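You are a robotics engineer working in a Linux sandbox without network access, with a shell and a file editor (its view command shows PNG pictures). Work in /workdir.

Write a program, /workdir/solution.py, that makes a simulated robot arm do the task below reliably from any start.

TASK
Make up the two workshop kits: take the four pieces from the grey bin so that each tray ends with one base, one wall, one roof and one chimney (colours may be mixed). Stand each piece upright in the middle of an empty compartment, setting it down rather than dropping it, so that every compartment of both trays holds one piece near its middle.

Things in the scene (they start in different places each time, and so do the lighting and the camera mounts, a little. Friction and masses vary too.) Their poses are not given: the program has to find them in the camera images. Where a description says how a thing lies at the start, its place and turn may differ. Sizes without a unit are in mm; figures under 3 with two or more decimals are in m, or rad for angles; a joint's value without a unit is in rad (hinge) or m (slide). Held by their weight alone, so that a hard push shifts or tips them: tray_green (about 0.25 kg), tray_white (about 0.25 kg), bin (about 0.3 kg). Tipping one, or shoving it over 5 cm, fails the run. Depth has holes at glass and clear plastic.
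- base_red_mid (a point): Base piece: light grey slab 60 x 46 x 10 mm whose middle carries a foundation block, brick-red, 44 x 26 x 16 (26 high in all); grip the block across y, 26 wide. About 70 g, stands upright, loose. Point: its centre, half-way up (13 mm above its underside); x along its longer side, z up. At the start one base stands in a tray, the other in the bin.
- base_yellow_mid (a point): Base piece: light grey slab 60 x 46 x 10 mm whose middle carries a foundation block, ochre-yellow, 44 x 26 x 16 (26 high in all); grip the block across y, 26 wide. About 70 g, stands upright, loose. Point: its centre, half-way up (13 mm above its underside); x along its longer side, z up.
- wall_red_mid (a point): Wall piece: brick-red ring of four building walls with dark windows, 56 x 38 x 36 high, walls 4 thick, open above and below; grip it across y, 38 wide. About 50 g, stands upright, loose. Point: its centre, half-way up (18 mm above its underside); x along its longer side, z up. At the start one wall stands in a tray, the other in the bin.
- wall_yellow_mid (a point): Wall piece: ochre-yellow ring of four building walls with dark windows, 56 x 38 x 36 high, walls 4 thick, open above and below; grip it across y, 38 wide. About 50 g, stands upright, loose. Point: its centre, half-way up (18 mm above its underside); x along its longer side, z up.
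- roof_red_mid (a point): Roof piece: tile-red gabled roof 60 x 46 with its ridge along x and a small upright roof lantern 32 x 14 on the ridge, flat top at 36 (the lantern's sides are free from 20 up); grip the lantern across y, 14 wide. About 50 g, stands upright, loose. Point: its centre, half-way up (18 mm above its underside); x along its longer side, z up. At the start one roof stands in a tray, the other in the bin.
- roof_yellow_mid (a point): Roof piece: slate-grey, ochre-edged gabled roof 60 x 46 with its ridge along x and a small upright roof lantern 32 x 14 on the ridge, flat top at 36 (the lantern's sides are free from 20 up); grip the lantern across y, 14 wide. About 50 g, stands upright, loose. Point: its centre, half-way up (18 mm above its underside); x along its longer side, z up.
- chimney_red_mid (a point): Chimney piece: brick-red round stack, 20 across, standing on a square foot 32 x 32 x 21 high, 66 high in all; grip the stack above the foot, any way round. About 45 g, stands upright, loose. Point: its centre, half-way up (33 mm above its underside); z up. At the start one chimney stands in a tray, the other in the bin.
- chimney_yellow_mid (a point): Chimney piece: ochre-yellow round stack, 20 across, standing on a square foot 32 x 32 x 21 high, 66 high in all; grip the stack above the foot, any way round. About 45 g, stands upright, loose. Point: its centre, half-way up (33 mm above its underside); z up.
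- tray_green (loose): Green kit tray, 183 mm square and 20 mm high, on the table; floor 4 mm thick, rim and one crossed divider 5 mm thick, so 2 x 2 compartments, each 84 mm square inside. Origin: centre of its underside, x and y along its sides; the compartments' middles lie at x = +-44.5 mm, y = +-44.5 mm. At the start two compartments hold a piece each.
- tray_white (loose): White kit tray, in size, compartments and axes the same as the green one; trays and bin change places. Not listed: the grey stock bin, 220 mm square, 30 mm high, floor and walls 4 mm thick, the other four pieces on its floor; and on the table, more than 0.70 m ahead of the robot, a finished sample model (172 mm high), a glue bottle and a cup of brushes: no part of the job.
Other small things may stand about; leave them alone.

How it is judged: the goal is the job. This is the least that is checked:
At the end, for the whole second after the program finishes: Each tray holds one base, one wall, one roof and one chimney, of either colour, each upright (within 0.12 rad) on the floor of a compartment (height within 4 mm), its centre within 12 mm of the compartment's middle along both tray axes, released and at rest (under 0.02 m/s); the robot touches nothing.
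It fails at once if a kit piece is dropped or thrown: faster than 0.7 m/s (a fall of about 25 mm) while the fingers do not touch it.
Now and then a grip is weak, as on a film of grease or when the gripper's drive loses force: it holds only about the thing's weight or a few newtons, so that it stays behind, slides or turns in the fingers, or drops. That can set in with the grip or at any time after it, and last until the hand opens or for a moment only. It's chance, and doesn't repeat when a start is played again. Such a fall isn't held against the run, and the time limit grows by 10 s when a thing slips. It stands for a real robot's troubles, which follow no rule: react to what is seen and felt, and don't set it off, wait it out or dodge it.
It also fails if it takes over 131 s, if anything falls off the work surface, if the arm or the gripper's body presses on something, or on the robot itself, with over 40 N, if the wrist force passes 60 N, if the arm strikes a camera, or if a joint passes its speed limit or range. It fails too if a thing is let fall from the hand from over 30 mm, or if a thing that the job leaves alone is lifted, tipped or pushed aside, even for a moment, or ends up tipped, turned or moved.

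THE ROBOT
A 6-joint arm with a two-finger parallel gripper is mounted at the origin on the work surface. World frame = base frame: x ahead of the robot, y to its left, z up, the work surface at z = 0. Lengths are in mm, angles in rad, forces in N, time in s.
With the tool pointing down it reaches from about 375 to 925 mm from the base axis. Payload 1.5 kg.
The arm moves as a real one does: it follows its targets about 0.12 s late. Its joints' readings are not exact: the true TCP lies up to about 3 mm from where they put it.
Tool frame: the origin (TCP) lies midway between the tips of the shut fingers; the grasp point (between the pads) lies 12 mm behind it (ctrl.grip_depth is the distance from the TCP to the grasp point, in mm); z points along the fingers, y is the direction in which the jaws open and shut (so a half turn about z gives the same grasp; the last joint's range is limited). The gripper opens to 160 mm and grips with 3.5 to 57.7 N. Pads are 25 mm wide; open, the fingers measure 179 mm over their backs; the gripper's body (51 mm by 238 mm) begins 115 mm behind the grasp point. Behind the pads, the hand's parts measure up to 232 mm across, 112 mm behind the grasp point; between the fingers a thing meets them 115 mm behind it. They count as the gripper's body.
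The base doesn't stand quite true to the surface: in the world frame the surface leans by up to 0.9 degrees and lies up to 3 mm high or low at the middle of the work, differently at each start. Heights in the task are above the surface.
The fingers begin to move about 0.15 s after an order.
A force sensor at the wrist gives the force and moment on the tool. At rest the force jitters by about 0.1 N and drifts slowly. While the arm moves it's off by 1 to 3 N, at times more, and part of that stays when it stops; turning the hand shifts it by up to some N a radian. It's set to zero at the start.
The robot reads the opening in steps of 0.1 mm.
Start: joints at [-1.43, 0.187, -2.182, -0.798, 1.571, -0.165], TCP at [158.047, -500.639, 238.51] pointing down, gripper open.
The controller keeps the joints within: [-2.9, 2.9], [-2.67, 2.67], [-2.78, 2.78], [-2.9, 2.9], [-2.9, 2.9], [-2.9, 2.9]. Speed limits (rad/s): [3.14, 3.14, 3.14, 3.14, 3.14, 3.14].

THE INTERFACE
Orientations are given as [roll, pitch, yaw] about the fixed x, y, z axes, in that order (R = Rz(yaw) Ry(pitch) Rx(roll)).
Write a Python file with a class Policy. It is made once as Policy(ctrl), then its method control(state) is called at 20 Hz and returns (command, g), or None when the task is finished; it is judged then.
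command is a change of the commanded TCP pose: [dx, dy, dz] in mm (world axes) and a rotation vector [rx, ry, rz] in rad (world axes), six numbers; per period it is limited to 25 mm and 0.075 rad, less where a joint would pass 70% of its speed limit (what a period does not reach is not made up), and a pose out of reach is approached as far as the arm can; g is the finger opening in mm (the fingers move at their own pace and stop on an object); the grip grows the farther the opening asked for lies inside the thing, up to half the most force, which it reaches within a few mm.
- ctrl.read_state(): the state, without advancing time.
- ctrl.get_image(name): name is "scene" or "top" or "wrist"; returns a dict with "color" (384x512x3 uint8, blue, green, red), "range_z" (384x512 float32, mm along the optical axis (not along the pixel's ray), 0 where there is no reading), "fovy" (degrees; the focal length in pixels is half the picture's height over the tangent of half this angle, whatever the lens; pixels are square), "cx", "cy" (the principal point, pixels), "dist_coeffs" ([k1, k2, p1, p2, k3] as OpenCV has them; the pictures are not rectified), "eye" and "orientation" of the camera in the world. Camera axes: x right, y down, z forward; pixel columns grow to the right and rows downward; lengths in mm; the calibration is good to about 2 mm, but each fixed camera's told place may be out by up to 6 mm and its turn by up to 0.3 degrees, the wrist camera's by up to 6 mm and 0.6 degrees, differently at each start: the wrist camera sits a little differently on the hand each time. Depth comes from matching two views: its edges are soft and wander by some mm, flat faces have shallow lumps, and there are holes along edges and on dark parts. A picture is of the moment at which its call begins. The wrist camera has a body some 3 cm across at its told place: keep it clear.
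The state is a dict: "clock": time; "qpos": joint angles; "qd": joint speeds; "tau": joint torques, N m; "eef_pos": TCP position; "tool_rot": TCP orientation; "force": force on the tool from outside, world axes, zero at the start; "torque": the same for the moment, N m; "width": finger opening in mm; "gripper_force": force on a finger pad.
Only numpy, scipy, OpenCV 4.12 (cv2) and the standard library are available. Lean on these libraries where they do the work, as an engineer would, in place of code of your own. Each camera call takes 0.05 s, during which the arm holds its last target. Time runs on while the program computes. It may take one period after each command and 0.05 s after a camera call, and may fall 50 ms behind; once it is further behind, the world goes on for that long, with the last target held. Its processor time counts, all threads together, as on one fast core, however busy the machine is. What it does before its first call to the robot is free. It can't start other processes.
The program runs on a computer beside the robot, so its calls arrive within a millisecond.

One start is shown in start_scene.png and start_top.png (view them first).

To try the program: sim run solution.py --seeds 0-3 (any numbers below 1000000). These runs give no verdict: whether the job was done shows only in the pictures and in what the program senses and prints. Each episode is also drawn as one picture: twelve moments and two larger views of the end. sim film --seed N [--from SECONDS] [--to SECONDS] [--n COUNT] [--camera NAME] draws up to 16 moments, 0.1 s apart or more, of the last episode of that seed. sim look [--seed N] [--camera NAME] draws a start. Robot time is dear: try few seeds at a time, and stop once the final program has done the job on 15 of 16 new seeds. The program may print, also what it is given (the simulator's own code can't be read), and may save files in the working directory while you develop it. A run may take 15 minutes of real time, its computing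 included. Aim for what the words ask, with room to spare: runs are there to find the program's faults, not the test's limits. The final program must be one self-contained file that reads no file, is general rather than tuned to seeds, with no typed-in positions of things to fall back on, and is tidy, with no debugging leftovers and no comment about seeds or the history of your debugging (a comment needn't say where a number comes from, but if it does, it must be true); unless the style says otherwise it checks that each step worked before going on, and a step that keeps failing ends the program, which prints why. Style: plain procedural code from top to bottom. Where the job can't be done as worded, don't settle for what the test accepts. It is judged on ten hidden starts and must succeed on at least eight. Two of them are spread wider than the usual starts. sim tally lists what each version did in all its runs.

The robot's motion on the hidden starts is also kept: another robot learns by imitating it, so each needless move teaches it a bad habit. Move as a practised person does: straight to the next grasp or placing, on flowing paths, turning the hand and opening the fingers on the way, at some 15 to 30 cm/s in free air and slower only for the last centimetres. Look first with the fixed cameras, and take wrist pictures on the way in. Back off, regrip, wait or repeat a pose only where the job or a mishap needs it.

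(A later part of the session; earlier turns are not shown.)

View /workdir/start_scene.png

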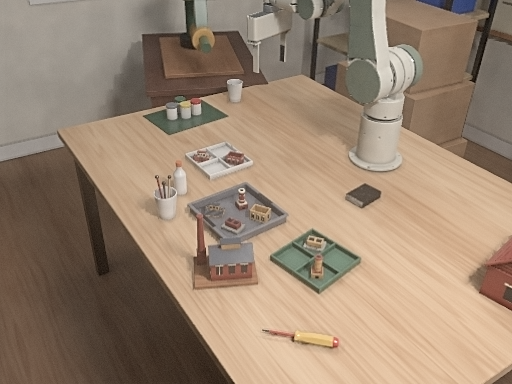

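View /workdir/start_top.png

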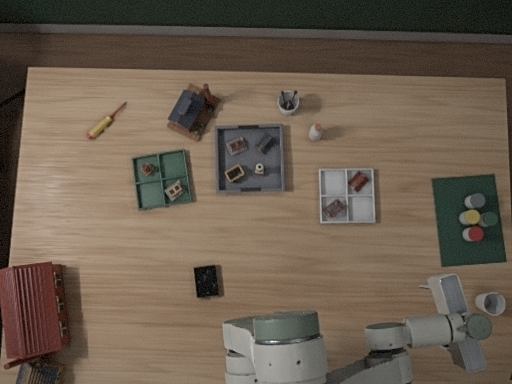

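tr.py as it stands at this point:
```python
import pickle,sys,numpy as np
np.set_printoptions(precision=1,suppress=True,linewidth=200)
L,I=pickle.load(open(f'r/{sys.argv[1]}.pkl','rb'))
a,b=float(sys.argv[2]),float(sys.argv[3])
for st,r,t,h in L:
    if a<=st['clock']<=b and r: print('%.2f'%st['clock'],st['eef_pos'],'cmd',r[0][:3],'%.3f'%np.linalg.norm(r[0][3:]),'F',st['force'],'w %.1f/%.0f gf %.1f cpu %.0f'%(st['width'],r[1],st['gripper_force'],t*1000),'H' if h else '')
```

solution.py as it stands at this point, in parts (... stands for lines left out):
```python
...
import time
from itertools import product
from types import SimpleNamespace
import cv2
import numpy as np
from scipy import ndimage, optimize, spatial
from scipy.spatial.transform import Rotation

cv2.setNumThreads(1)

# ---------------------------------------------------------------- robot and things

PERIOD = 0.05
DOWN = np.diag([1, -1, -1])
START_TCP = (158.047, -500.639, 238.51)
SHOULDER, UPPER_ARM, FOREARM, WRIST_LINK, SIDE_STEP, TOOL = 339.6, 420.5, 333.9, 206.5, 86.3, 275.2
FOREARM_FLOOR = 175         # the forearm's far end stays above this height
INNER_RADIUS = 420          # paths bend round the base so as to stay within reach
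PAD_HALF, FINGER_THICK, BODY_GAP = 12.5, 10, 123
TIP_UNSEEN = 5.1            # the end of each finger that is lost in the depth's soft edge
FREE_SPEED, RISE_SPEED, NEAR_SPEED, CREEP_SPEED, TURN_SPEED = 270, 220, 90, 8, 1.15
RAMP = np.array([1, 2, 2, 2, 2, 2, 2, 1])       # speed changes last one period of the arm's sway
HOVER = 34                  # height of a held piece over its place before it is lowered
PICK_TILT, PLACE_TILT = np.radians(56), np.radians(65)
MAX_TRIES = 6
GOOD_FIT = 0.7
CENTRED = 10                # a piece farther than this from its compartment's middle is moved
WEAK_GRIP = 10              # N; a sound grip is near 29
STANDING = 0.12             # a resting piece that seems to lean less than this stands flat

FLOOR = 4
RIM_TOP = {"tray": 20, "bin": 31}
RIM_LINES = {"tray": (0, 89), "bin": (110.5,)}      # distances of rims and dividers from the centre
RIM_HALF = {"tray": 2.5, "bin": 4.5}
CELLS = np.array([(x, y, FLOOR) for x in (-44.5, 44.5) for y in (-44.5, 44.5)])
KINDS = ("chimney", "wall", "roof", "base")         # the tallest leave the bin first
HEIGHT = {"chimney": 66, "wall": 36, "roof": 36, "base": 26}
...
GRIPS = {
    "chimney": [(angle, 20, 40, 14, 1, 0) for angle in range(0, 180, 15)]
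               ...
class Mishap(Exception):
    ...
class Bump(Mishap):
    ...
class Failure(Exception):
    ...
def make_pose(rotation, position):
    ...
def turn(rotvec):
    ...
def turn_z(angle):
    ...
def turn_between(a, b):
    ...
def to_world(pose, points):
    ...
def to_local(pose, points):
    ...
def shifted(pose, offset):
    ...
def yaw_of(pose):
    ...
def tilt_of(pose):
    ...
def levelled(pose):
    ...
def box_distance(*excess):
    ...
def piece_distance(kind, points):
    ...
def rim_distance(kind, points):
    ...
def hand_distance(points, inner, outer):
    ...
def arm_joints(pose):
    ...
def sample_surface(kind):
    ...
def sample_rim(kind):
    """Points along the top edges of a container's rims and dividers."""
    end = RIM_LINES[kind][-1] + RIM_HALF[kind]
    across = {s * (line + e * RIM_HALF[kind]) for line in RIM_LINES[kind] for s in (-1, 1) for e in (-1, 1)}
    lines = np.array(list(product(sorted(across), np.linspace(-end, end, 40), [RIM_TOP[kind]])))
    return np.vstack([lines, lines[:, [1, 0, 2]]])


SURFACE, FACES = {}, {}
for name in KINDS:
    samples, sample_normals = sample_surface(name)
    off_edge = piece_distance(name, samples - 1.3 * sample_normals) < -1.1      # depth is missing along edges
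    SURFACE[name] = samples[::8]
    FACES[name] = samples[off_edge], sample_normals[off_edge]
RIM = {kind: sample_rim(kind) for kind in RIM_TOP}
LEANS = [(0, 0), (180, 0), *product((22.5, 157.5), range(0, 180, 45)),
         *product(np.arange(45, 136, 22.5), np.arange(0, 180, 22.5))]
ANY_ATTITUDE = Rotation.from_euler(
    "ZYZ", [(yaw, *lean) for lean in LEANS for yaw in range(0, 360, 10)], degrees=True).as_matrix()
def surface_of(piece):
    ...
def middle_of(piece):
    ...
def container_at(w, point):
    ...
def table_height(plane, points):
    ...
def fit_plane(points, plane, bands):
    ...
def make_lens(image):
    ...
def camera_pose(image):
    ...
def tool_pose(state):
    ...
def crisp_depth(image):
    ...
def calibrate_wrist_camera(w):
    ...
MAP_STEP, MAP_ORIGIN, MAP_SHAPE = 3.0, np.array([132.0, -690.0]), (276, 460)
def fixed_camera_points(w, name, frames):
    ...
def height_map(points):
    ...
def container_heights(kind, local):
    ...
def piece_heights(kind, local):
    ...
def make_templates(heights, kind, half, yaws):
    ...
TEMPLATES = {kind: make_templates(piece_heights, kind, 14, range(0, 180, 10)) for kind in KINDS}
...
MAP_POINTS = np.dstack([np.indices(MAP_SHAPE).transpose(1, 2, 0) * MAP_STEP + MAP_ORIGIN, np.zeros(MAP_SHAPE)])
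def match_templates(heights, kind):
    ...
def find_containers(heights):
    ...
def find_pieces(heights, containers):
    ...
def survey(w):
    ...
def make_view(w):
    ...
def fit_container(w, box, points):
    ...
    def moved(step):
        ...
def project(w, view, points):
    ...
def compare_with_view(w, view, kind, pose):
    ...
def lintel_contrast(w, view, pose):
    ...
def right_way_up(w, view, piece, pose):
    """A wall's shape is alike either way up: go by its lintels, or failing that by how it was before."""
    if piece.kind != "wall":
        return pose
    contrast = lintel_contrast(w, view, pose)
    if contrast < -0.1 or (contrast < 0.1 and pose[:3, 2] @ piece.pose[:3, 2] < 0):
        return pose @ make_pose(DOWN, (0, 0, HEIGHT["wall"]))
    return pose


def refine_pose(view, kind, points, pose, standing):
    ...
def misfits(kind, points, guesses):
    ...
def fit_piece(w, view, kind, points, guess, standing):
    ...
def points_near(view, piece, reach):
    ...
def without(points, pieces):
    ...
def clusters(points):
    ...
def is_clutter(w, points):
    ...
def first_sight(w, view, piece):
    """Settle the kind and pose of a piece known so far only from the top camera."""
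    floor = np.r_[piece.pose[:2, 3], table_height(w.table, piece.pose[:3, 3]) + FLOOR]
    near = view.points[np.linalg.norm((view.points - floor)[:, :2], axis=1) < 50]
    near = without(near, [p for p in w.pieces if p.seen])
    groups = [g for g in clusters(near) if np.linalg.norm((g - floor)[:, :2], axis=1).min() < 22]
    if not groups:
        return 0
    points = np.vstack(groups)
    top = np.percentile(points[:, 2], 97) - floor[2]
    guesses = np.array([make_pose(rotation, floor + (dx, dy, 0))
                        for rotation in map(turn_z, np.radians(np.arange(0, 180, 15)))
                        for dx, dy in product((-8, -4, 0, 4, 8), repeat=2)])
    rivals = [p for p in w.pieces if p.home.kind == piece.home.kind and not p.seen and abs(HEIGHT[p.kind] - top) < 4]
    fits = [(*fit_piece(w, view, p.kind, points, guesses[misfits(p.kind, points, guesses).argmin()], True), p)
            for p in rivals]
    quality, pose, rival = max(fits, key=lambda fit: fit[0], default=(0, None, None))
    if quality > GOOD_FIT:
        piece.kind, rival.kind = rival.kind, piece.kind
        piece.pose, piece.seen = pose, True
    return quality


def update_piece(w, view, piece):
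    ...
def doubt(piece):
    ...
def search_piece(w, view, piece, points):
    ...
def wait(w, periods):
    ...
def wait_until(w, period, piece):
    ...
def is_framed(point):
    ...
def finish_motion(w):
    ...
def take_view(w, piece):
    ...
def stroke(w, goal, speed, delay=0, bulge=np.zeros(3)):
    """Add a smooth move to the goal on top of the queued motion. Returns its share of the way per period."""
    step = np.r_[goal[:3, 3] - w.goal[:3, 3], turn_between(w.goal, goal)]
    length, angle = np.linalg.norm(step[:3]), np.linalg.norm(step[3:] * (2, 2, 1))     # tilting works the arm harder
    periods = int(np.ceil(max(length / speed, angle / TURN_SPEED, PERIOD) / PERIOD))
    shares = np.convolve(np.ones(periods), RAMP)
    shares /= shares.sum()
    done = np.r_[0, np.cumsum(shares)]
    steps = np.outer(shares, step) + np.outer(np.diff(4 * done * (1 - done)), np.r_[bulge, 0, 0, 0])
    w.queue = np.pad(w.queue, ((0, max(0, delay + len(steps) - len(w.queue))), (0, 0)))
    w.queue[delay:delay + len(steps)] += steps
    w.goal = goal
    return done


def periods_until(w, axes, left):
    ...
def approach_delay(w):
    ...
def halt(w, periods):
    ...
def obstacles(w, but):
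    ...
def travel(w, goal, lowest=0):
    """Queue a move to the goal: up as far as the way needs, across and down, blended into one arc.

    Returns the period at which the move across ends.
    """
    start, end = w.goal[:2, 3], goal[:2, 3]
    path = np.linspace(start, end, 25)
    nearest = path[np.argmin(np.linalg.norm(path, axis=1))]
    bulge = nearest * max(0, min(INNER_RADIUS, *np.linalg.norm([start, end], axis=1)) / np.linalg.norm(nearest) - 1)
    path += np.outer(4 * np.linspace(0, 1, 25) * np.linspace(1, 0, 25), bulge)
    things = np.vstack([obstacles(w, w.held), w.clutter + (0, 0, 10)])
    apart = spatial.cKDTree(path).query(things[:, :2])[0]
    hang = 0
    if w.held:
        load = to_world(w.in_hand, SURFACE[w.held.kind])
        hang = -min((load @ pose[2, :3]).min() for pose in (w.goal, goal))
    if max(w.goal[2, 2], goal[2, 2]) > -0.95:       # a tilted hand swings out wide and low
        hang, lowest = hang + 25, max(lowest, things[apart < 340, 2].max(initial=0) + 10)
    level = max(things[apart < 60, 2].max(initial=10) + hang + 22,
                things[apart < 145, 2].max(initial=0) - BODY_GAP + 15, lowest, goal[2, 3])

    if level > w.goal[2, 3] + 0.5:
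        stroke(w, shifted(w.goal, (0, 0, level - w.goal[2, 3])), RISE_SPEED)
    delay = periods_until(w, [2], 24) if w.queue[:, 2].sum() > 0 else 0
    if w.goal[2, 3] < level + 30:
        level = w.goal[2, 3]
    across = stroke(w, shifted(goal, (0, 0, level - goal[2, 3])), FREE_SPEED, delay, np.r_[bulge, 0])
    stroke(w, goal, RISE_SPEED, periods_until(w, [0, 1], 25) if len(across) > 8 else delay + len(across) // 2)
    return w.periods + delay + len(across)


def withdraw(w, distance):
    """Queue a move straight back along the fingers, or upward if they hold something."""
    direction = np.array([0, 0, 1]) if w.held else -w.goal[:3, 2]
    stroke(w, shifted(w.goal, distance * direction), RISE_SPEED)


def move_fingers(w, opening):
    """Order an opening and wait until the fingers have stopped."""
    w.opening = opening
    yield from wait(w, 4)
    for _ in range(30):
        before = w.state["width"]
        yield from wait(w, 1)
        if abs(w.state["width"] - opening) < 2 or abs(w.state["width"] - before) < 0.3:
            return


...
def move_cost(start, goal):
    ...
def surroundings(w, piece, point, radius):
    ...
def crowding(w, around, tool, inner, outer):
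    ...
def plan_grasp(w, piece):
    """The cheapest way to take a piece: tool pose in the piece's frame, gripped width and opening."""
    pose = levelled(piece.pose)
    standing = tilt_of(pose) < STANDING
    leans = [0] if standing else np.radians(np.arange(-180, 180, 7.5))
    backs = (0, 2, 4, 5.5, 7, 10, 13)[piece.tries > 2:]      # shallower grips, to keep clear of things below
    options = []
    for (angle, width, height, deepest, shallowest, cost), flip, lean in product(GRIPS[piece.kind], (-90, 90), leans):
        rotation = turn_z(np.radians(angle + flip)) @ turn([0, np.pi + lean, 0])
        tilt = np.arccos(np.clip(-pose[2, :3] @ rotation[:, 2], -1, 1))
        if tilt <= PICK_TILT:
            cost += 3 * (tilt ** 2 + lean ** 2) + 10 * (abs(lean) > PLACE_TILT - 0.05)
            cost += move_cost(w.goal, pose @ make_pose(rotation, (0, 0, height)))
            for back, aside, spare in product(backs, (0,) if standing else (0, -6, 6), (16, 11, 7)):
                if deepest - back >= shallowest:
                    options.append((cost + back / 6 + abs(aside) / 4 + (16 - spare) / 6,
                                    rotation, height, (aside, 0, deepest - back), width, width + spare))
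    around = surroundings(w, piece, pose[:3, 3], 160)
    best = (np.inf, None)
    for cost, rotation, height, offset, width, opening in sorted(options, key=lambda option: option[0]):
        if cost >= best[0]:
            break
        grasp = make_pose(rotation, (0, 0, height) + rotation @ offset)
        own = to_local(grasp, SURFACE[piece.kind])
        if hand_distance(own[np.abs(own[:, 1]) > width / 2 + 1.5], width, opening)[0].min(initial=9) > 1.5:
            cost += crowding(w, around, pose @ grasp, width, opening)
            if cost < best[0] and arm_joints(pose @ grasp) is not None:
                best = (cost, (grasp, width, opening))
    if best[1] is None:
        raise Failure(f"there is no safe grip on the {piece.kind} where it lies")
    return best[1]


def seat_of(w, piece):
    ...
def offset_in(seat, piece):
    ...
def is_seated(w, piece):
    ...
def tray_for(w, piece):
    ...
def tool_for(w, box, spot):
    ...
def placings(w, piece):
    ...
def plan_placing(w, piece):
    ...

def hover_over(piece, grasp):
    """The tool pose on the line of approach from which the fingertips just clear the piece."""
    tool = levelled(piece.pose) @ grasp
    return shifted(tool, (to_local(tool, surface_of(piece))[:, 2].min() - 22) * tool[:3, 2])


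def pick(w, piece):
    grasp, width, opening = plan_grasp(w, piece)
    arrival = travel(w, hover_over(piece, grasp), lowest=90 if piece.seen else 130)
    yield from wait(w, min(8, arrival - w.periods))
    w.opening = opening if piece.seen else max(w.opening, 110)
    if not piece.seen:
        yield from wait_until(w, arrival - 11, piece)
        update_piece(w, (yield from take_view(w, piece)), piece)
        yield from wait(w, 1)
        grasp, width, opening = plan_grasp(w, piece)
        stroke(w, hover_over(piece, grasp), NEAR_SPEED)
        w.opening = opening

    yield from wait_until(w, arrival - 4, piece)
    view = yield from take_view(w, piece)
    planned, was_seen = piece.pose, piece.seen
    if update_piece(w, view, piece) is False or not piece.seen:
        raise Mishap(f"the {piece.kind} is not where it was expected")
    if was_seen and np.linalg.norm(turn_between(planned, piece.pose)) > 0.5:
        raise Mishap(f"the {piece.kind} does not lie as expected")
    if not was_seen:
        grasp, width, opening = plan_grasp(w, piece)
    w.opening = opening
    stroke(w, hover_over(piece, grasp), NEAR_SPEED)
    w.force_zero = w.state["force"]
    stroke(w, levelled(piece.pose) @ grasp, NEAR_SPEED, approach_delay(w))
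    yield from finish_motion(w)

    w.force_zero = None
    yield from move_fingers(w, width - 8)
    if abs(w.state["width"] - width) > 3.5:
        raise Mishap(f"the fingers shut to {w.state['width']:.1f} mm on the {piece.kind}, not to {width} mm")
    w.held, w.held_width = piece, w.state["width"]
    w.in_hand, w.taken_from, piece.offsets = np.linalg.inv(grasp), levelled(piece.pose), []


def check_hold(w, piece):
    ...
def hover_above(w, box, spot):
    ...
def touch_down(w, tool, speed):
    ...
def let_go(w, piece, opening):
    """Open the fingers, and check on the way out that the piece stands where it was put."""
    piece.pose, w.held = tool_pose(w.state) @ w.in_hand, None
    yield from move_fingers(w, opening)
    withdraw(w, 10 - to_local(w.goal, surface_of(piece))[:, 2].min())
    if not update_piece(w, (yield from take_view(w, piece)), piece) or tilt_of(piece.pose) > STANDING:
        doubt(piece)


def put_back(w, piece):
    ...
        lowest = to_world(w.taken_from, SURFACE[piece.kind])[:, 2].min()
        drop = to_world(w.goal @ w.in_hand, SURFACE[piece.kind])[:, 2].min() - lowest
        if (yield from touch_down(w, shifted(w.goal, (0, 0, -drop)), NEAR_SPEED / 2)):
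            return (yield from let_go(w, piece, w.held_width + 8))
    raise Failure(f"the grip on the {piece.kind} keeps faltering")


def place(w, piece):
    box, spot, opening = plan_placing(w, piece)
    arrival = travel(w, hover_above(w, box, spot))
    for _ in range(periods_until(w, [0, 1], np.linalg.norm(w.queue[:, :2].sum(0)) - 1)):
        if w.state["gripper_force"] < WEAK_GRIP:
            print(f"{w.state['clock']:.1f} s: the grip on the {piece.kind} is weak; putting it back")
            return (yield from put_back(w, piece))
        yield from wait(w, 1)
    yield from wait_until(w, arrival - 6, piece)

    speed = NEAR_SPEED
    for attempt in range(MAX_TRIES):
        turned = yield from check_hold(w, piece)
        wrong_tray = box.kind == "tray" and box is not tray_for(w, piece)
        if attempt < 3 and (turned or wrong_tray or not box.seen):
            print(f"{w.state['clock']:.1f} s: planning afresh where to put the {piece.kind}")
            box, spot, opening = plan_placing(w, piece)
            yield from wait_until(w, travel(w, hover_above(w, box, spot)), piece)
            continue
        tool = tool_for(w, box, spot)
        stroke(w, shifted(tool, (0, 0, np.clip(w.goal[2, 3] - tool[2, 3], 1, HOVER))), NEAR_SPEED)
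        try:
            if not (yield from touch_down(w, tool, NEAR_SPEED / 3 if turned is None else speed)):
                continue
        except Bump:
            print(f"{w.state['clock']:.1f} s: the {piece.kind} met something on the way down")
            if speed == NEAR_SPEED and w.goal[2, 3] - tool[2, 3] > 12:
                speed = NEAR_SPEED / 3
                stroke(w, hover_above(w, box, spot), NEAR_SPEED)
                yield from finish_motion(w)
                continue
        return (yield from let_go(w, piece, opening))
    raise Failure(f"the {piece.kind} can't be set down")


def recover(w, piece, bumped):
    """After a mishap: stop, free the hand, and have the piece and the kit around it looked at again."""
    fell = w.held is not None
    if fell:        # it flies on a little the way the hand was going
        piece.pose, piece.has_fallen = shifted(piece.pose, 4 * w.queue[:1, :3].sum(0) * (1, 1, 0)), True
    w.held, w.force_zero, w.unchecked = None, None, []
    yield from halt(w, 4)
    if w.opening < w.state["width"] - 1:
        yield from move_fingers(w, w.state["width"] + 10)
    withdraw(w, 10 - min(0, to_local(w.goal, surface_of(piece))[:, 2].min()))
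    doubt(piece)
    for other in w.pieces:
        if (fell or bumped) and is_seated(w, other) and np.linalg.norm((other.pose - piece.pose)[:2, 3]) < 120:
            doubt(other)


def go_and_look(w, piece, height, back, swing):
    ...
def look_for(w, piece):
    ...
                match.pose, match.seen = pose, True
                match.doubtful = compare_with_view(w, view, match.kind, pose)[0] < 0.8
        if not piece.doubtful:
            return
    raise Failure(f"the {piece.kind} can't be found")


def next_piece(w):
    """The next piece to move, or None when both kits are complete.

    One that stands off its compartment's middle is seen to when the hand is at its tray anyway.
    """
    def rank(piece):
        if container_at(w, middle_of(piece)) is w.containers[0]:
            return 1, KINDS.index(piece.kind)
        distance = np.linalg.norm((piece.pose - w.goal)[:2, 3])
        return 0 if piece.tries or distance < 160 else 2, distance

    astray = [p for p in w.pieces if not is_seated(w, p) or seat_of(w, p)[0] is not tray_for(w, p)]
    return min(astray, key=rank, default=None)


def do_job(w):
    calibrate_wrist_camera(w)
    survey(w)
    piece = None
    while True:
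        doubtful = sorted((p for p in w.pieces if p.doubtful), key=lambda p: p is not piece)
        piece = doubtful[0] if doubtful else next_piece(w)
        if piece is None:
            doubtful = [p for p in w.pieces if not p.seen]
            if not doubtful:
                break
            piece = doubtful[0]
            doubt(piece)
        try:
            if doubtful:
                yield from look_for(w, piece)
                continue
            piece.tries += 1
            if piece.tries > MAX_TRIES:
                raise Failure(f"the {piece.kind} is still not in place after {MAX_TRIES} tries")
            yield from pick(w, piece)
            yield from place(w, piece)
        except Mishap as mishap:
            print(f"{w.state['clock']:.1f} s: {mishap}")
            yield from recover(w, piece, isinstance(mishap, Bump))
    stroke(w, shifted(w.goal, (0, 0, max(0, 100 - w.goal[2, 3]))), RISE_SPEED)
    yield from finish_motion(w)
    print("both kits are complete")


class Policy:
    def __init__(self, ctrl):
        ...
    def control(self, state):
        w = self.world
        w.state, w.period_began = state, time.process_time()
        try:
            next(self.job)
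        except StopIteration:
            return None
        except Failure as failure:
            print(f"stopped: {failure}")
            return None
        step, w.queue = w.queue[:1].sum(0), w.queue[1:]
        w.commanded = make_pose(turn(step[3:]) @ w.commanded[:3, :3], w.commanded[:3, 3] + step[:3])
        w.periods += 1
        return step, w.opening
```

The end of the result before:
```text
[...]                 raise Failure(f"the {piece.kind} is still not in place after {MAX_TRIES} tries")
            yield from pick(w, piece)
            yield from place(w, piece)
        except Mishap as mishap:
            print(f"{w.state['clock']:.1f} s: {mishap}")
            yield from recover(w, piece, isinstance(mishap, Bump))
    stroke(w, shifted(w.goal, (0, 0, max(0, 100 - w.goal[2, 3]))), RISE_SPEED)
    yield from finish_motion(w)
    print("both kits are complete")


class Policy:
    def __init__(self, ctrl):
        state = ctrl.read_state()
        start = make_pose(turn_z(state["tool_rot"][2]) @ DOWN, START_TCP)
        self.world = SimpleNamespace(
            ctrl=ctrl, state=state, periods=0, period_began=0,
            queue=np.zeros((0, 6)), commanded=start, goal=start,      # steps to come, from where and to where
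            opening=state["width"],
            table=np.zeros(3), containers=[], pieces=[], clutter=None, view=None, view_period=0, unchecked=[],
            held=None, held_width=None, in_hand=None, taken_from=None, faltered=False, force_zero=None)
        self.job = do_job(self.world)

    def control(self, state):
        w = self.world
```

```bash
cd /workdir; python3 tr.py 20 56.5 57.5 | cut -c1-110; python3 tr.py 21 40.2 41.2 | cut -c1-110; cat edh.py - > ed11.py <<'E'
rep("    near = without(near, [p for p in w.pieces if p.seen])\n",
"""    owner = np.argmin([piece_distance(p.kind, to_local(p.pose, near)) for p in w.pieces], axis=0)
    near = near[np.array([p is piece for p in w.pieces])[owner]]
""")
rep("contrast < -0.1 or (contrast < 0.1 and","contrast < -0.15 or (contrast < 0.15 and")
rep("Returns its share of the way per period.","Returns how many periods it takes.")
rep("    return done\n","    return len(steps)\n");rep("len(across)","across",0)
between("def withdraw","def move_fingers",'''def withdraw(w, piece):
    """Queue a move straight back along the fingers until they are clear of the piece."""
    depth = max(0, -to_local(w.goal, surface_of(piece))[:, 2].min())
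    stroke(w, shifted(w.goal, -(depth + 10) * w.goal[:3, 2]), RISE_SPEED)


''')
rep("withdraw(w, 10 - to_local(w.goal, surface_of(piece))[:, 2].min())","withdraw(w, piece)")
rep("withdraw(w, 10 - min(0, to_local(w.goal, surface_of(piece))[:, 2].min()))","withdraw(w, piece)")
rep('''    if best[1] is None:
        raise Failure(f"there is no safe grip on the {piece.kind} where it lies")
''','')
rep("gripped width and opening.\"\"\"","gripped width and opening; or None.\"\"\"")
rep('''def pick(w, piece):
    grasp, width, opening = plan_grasp(w, piece)
''','''def plan_again(w, piece):
    plan = plan_grasp(w, piece)
    if plan is None:
        raise Mishap(f"on a closer look there is no room to grip the {piece.kind}")
    return plan


def pick(w, piece, grasp, width, opening):
    """Fly to the piece, correcting by wrist pictures on the way in, and grip it."""
''')
rep("        grasp, width, opening = plan_grasp(w, piece)\n","        grasp, width, opening = plan_again(w, piece)\n",2)
rep("def place(w, piece):\n","def place(w, piece):\n    \"\"\"Carry the held piece to its place, check how it hangs, set it down and let go.\"\"\"\n")
between("def next_piece","    def rank",'''def still_to_move(w):
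    """The pieces that are not in place, in the order in which to take them.

    One that stands off its compartment's middle is seen to when the hand is at its tray anyway.
    """
''')
between("    return min(astray, key=rank","    stroke(w, shifted(w.goal, (0, 0, max(0, 100",'''    return sorted(astray, key=rank)


def first_to_grip(w, pieces):
    for piece in pieces:
        plan = plan_grasp(w, piece)
        if plan is not None:
            return piece, plan
    raise Failure(f"there is no safe grip on the {pieces[0].kind} where it lies")


def do_job(w):
    calibrate_wrist_camera(w)
    survey(w)
    piece = None
    while True:
        astray = still_to_move(w)
        unsure = [p for p in w.pieces if p.doubtful or not (p.seen or astray)]
        try:
            if unsure:
                piece = min(unsure, key=lambda p: p is not piece)
                doubt(piece)
                yield from look_for(w, piece)
            elif astray:
                piece, plan = first_to_grip(w, astray)
                piece.tries += 1
                if piece.tries > MAX_TRIES:
                    raise Failure(f"the {piece.kind} is still not in place after {MAX_TRIES} tries")
                yield from pick(w, piece, *plan)
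                yield from place(w, piece)
            else:
                break
        except Mishap as mishap:
            print(f"{w.state['clock']:.1f} s: {mishap}")
            yield from recover(w, piece, isinstance(mishap, Bump))
''')
rep("        step, w.queue = w.queue[:1].sum(0), w.queue[1:]\n",'''        step, w.queue = w.queue[:1].sum(0), w.queue[1:]
        excess = max(np.linalg.norm(step[:3]) / MAX_SHIFT, np.linalg.norm(step[3:]) / MAX_TURN)
        if excess > 1:      # what one period can't take is put off to the next
            w.queue = np.vstack([w.queue[:1].sum(0) + step * (1 - 1 / excess), w.queue[1:]])
            step = step / excess
''')
rep("PERIOD = 0.05\n","PERIOD, MAX_SHIFT, MAX_TURN = 0.05, 24, 0.072\n")
rep("MAX_TRIES = 6","MAX_TRIES = 7")
rep("SURFACE, FACES = {}, {}\nfor name in KINDS:","SURFACE, FACES = {}, {}     # thin samples for clearances, dense ones with normals for fitting\nfor name in KINDS:")
open('solution.py','w').write(s)
E
python3 ed11.py; sed -i "s/EV.append('%.2f %s %s'%(w.state\['clock'\],name,.*/EV.append('%.2f %s %s'%(w.state['clock'],name,[getattr(x,'kind','') for x in a[:1]]))/" dbg_tail.py; cat solution.py dbg_tail.py > dbg.py; sim run dbg.py --seeds 19-26 | grep -v drawn | cut -c1-200; grep -c look_for r/2[2-9].txt
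```

```text
56.52 [544.5 246.5  17.2] cmd [0. 0. 0.] 0.000 F [-0.1  1.3  0.1] w 60.0/36 gf 0.0 cpu 0 
56.58 [544.7 246.6  17.4] cmd [0. 0. 0.] 0.000 F [0.1 1.3 0.3] w 55.6/36 gf 0.0 cpu 0 
56.62 [544.7 246.5  17.3] cmd [0. 0. 0.] 0.000 F [0.1 1.3 0. ] w 47.5/36 gf 0.0 cpu 0 
56.67 [544.6 246.5  17.2] cmd [0. 0. 0.] 0.000 F [-0.2  1.2  0. ] w 43.8/36 gf 28.8 cpu 0 
56.73 [544.6 246.5  17.2] cmd [0.  0.  0.7] 0.000 F [ 0.2  1.3 -0.3] w 43.8/36 gf 28.8 cpu 7 H
56.77 [544.6 246.5  17.2] cmd [0.  0.  2.1] 0.000 F [-0.   1.3 -0.4] w 43.8/36 gf 28.8 cpu 0 H
56.83 [544.6 246.6  17.3] cmd [0.  0.  3.5] 0.000 F [ 0.2  1.7 -0.2] w 43.8/36 gf 16.2 cpu 0 H
56.88 [544.4 246.5  17.6] cmd [0.  0.  2.5] 0.000 F [ 0.2  1.5 -1.4] w 44.0/36 gf 6.3 cpu 0 H
56.92 [544.2 246.4  19.1] cmd [0. 0. 0.] 0.000 F [ 0.2  1.5 -1.8] w 44.0/36 gf 5.6 cpu 1 H
56.98 [544.5 246.5  22.2] cmd [0. 0. 0.] 0.000 F [ 0.2  1.4 -1.1] w 44.0/36 gf 5.5 cpu 0 H
57.02 [545.6 246.9  25.7] cmd [0. 0. 0.] 0.000 F [0.  0.8 0.4] w 44.0/36 gf 5.5 cpu 0 H
57.08 [546.5 247.2  27.7] cmd [0. 0. 0.] 0.000 F [-0.1  1.4  1.2] w 43.7/36 gf 5.5 cpu 15 H
57.17 [545.7 246.8  27.3] cmd [0.  0.  0.2] 0.000 F [0.3 1.6 0.4] w 43.8/36 gf 5.5 cpu 11 H
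57.23 [545.2 246.7  27. ] cmd [0.  0.  0.3] 0.000 F [-0.1  1.2  0.2] w 43.8/36 gf 5.5 cpu 0 H
57.27 [545.2 246.7  27. ] cmd [0.  0.  0.3] 0.000 F [0.3 1.4 0.6] w 43.8/36 gf 5.5 cpu 0 H
57.33 [545.1 246.6  26.9] cmd [0.  0.  0.3] 0.000 F [0.2 1.1 0.5] w 43.8/36 gf 5.5 cpu 1 H
57.38 [544.8 246.6  26.7] cmd [0.  0.  0.3] 0.000 F [0.3 1.2 0.6] w 43.8/36 gf 5.5 cpu 0 H
57.42 [544.5 246.5  26.5] cmd [0.  0.  0.3] 0.000 F [0.2 1.1 0.4] w 43.8/36 gf 5.5 cpu 0 H
57.48 [544.2 246.4  26.4] cmd [0.  0.  0.3] 0.000 F [0.  1.4 0.2] w 43.8/36 gf 5.5 cpu 1 H
40.21 [ 457.8 -260.5   32.6] cmd [0. 0. 0.] 0.000 F [ 0.3 -0.8  0.3] w 25.5/6 gf 0.0 cpu 0 
40.26 [ 457.7 -260.4   32.5] cmd [0. 0. 0.] 0.000 F [ 0.2 -0.4 -0.2] w 17.4/6 gf 0.0 cpu 0 
40.31 [ 457.7 -260.3   32.5] cmd [0. 0. 0.] 0.000 F [ 0.4 -0.3  0. ] w 13.8/6 gf 28.9 cpu 0 
40.36 [ 457.7 -260.3   32.5] cmd [0.  0.  0.7] 0.000 F [ 0.4 -0.5 -0. ] w 13.8/6 gf 28.9 cpu 5 H
40.41 [ 457.6 -260.3   32.5] cmd [0.  0.  2.2] 0.000 F [ 0.3 -0.3  0.1] w 13.8/6 gf 28.9 cpu 0 H
40.46 [ 457.6 -260.3   32.5] cmd [0.  0.  3.7] 0.000 F [ 0.3 -0.5 -0.3] w 13.8/6 gf 28.8 cpu 0 H
40.51 [ 457.2 -260.    32.7] cmd [0.  0.  2.6] 0.000 F [ 0.3 -0.7 -1.1] w 14.0/6 gf 5.9 cpu 0 H
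40.56 [ 456.6 -259.5   34. ] cmd [0. 0. 0.] 0.000 F [-0.4 -0.2 -1.5] w 14.0/6 gf 4.1 cpu 0 H
40.61 [ 456.7 -259.4   37. ] cmd [0. 0. 0.] 0.000 F [ 0.   0.8 -1. ] w 13.8/6 gf 28.9 cpu 0 H
40.66 [ 457.7 -260.3   40.6] cmd [0. 0. 0.] 0.000 F [0.5 0.1 0.1] w 13.8/6 gf 28.9 cpu 0 H
40.71 [ 458.6 -261.    42.7] cmd [0. 0. 0.] 0.000 F [ 0.9 -0.7  0.6] w 13.8/6 gf 28.9 cpu 21 H
40.81 [ 457.6 -260.1   42. ] cmd [ 0.   0.  -0.2] 0.000 F [ 0.1 -0.1 -1.5] w 13.8/6 gf 28.9 cpu 10 H
40.86 [ 457.5 -260.1   42. ] cmd [ 0.   0.  -0.5] 0.000 F [-0.1 -0.4 -0.8] w 13.8/6 gf 28.9 cpu 0 H
40.91 [ 457.7 -260.2   42.1] cmd [ 0.   0.  -0.8] 0.000 F [ 0.4 -0.7 -0.2] w 13.8/6 gf 28.9 cpu 8 H
40.96 [ 457.4 -259.9   41.6] cmd [ 0.   0.  -0.9] 0.000 F [-0.3 -0.2 -0.7] w 13.8/6 gf 28.9 cpu 1 H
41.01 [ 457.2 -259.7   40.9] cmd [ 0.   0.  -0.9] 0.000 F [-0.1 -0.4 -0.7] w 13.8/6 gf 28.9 cpu 8 H
41.06 [ 457.2 -259.8   40.2] cmd [ 0.   0.  -0.9] 0.000 F [ 0.  -0.6 -0.3] w 13.8/6 gf 28.9 cpu 0 H
41.11 [ 457.2 -259.7   39.3] cmd [ 0.   0.  -0.9] 0.000 F [ 0.2 -0.5 -0.6] w 13.8/6 gf 28.9 cpu 0 H
41.16 [ 457.1 -259.6   38.2] cmd [ 0.   0.  -0.8] 0.000 F [ 0.1 -0.4 -1.1] w 13.8/6 gf 28.9 cpu 0 H
seed 19: ran (35.19 s, 0.34 s of it while the program computed)
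  peaks (forces smoothed over 0.04 s; joint_speed as a share of its limit): {'wrist_N': 4.2, 'joint_speed': 0.31}
  printed:
    both kits are complete
    chimney/bin (2, [0.5, -0.8, -0.0]) t0.00; roof/bin (1, [0.6, -0.2, 0.2]) t0.00; base/bin (2, [0.6, -0.8, 0.1]) t0.00; wall/bin (1, [-0.3, -1.2, 0.3]) t0.00
    chimney/tray (1, [0.5, 2.4, 0.1]) t0.00; base/tray (1, [1.2, 1.3, 0.2]) t0.00; wall/tray (2, [6.0, 6.8, 0.1]) t0.00; roof/tray (2, [2.4, -0.1, -0.1]) t0.00
    log 23
seed 20: ran (37.71 s, 0.31 s of it while the program computed)
  peaks (forces smoothed over 0.04 s; joint_speed as a share of its limit): {'wrist_N': 6.03, 'joint_speed': 0.35}
  printed:
    both kits are complete
    chimney/bin (2, [1.7, 1.2, -0.1]) t0.00; roof/bin (1, [0.6, 0.3, -0.1]) t0.00; base/bin (2, [0.6, 1.6, -0.1]) t0.00; wall/bin (1, [0.0, -1.0, 0.1]) t0.00
    chimney/tray (1, [1.4, 0.1, -0.2]) t0.01; base/tray (1, [1.3, -0.5, 0.0]) t0.00; wall/tray (2, [-5.2, -0.6, -0.1]) t0.00; roof/tray (2, [-3.6, -3.5, -0.2]) t0.00
    log 25
seed 21: ran (34.49 s, 0.44 s of it while the program computed)
  peaks (forces smoothed over 0.04 s; joint_speed as a share of its limit): {'wrist_N': 4.62, 'joint_speed': 0.35}
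  printed:
    both kits are complete
    chimney/bin (1, [1.5, -0.8, -0.2]) t0.00; roof/bin (1, [2.4, 0.0, -0.2]) t0.00; base/bin (2, [0.3, 0.9, -0.1]) t0.00; wall/bin (2, [1.6, -0.2, 0.1]) t0.00
    wall/tray (1, [-0.7, 3.2, 0.0]) t0.00; base/tray (1, [1.7, -0.9, -0.0]) t0.00; chimney/tray (2, [-3.7, 4.8, 0.0]) t0.00; roof/tray (2, [-3.6, 3.6, -0.1]) t0.00
    log 24
seed 22: ran (31.77 s, 0.37 s of it while the program computed)
  peaks (forces smoothed over 0.04 s; joint_speed as a share of its limit): {'wrist_N': 5.99, 'joint_speed': 0.37}
  printed:
    both kits are complete
    chimney/bin (2, [0.5, -1.8, -0.0]) t0.00; roof/bin (1, [0.8, -0.4, -0.0]) t0.00; base/bin (2, [1.7, -0.1, -0.1]) t0.00; wall/bin (1, [1.3, -1.0, 0.0]) t0.00
    base/tray (1, [-4.4, -0.4, -0.1]) t0.00; chimney/tray (1, [-2.9, -2.4, 0.0]) t0.00; roof/tray (2, [4.3, -0.4, 0.1]) t0.00; wall/tray (2, [-2.8, -4.3, -0.2]) t0.00
    log 22
seed 23: ran (34.65 s, 0.35 s of it while the program computed)
  peaks (forces smoothed over 0.04 s; joint_speed as a share of its limit): {'wrist_N': 6.65, 'joint_speed': 0.51}
  printed:
    5.2 s: the grip on the chimney is weak; putting it back
    both kits are complete
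    chimney/bin (1, [1.7, 0.6, 0.0]) t0.00; roof/bin (1, [0.7, -0.7, -0.0]) t0.00; base/bin (2, [1.2, 1.9, 0.1]) t0.00; wall/bin (2, [1.8, 0.3, 0.1]) t0.00
    base/tray (1, [-5.4, 3.5, 0.1]) t0.00; wall/tray (1, [1.0, 0.7, -0.1]) t0.00; roof/tray (2, [1.8, 1.8, -0.1]) t0.00; chimney/tray (2, [-7.3, 7.7, -0.1]) t0.00
    log 29
seed 24: ran (30.9 s, 0.35 s of it while the program computed)
  peaks (forces smoothed over 0.04 s; joint_speed as a share of its limit): {'wrist_N': 8.46, 'joint_speed': 0.51}
  printed:
    both kits are complete
    chimney/bin (1, [1.5, -0.1, -0.1]) t0.00; base/bin (1, [1.1, 0.2, 0.1]) t0.00; roof/bin (2, [2.1, -0.8, -0.2]) t0.00; wall/bin (2, [0.8, 0.7, -0.0]) t0.00
    roof/tray (1, [-1.8, -2.3, -0.0]) t0.00; wall/tray (1, [0.4, -5.5, 0.2]) t0.00; chimney/tray (2, [2.4, 3.6, -0.2]) t0.00; base/tray (2, [-0.4, 2.5, -0.2]) t0.00
    log 26
seed 25: ran (38.48 s, 0.48 s of it while the program computed)
  peaks (forces smoothed over 0.04 s; joint_speed as a share of its limit): {'wrist_N': 5.14, 'joint_speed': 0.27}
  printed:
    both kits are complete
    chimney/bin (1, [2.0, -1.0, -0.1]) t0.00; base/bin (2, [1.8, 0.7, -0.0]) t0.00; roof/bin (2, [2.0, 0.5, -0.1]) t0.00; wall/bin (1, [0.6, -0.5, 0.0]) t0.00
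    roof/tray (1, [0.4, 1.9, -0.1]) t0.00; base/tray (1, [1.2, -1.8, 0.0]) t0.00; wall/tray (2, [2.1, -2.4, -0.1]) t0.00; chimney/tray (2, [1.8, -3.3, -0.0]) t0.00
    log 27
seed 26: ran (34.07 s, 0.47 s of it while the program computed)
  peaks (forces smoothed over 0.04 s; joint_speed as a share of its limit): {'wrist_N': 6.03, 'joint_speed': 0.41}
  printed:
    both kits are complete
    chimney/bin (2, [0.8, -0.5, 0.0]) t0.01; roof/bin (1, [0.4, 0.9, -0.0]) t0.00; base/bin (2, [1.0, 0.4, 0.0]) t0.00; wall/bin (1, [-0.6, -0.5, 0.1]) t0.00
    base/tray (1, [1.3, -1.0, 0.2]) t0.01; chimney/tray (1, [-4.5, -3.3, -0.1]) t0.00; roof/tray (2, [-1.6, 3.9, -0.1]) t0.01; wall/tray (2, [-3.7, -2.2, -0.2]) t0.00
    log 28
8 run
r/22.txt:1
r/23.txt:0
r/24.txt:1
r/25.txt:0
r/26.txt:0
r/27.txt:0
r/28.txt:0
r/29.txt:0
```

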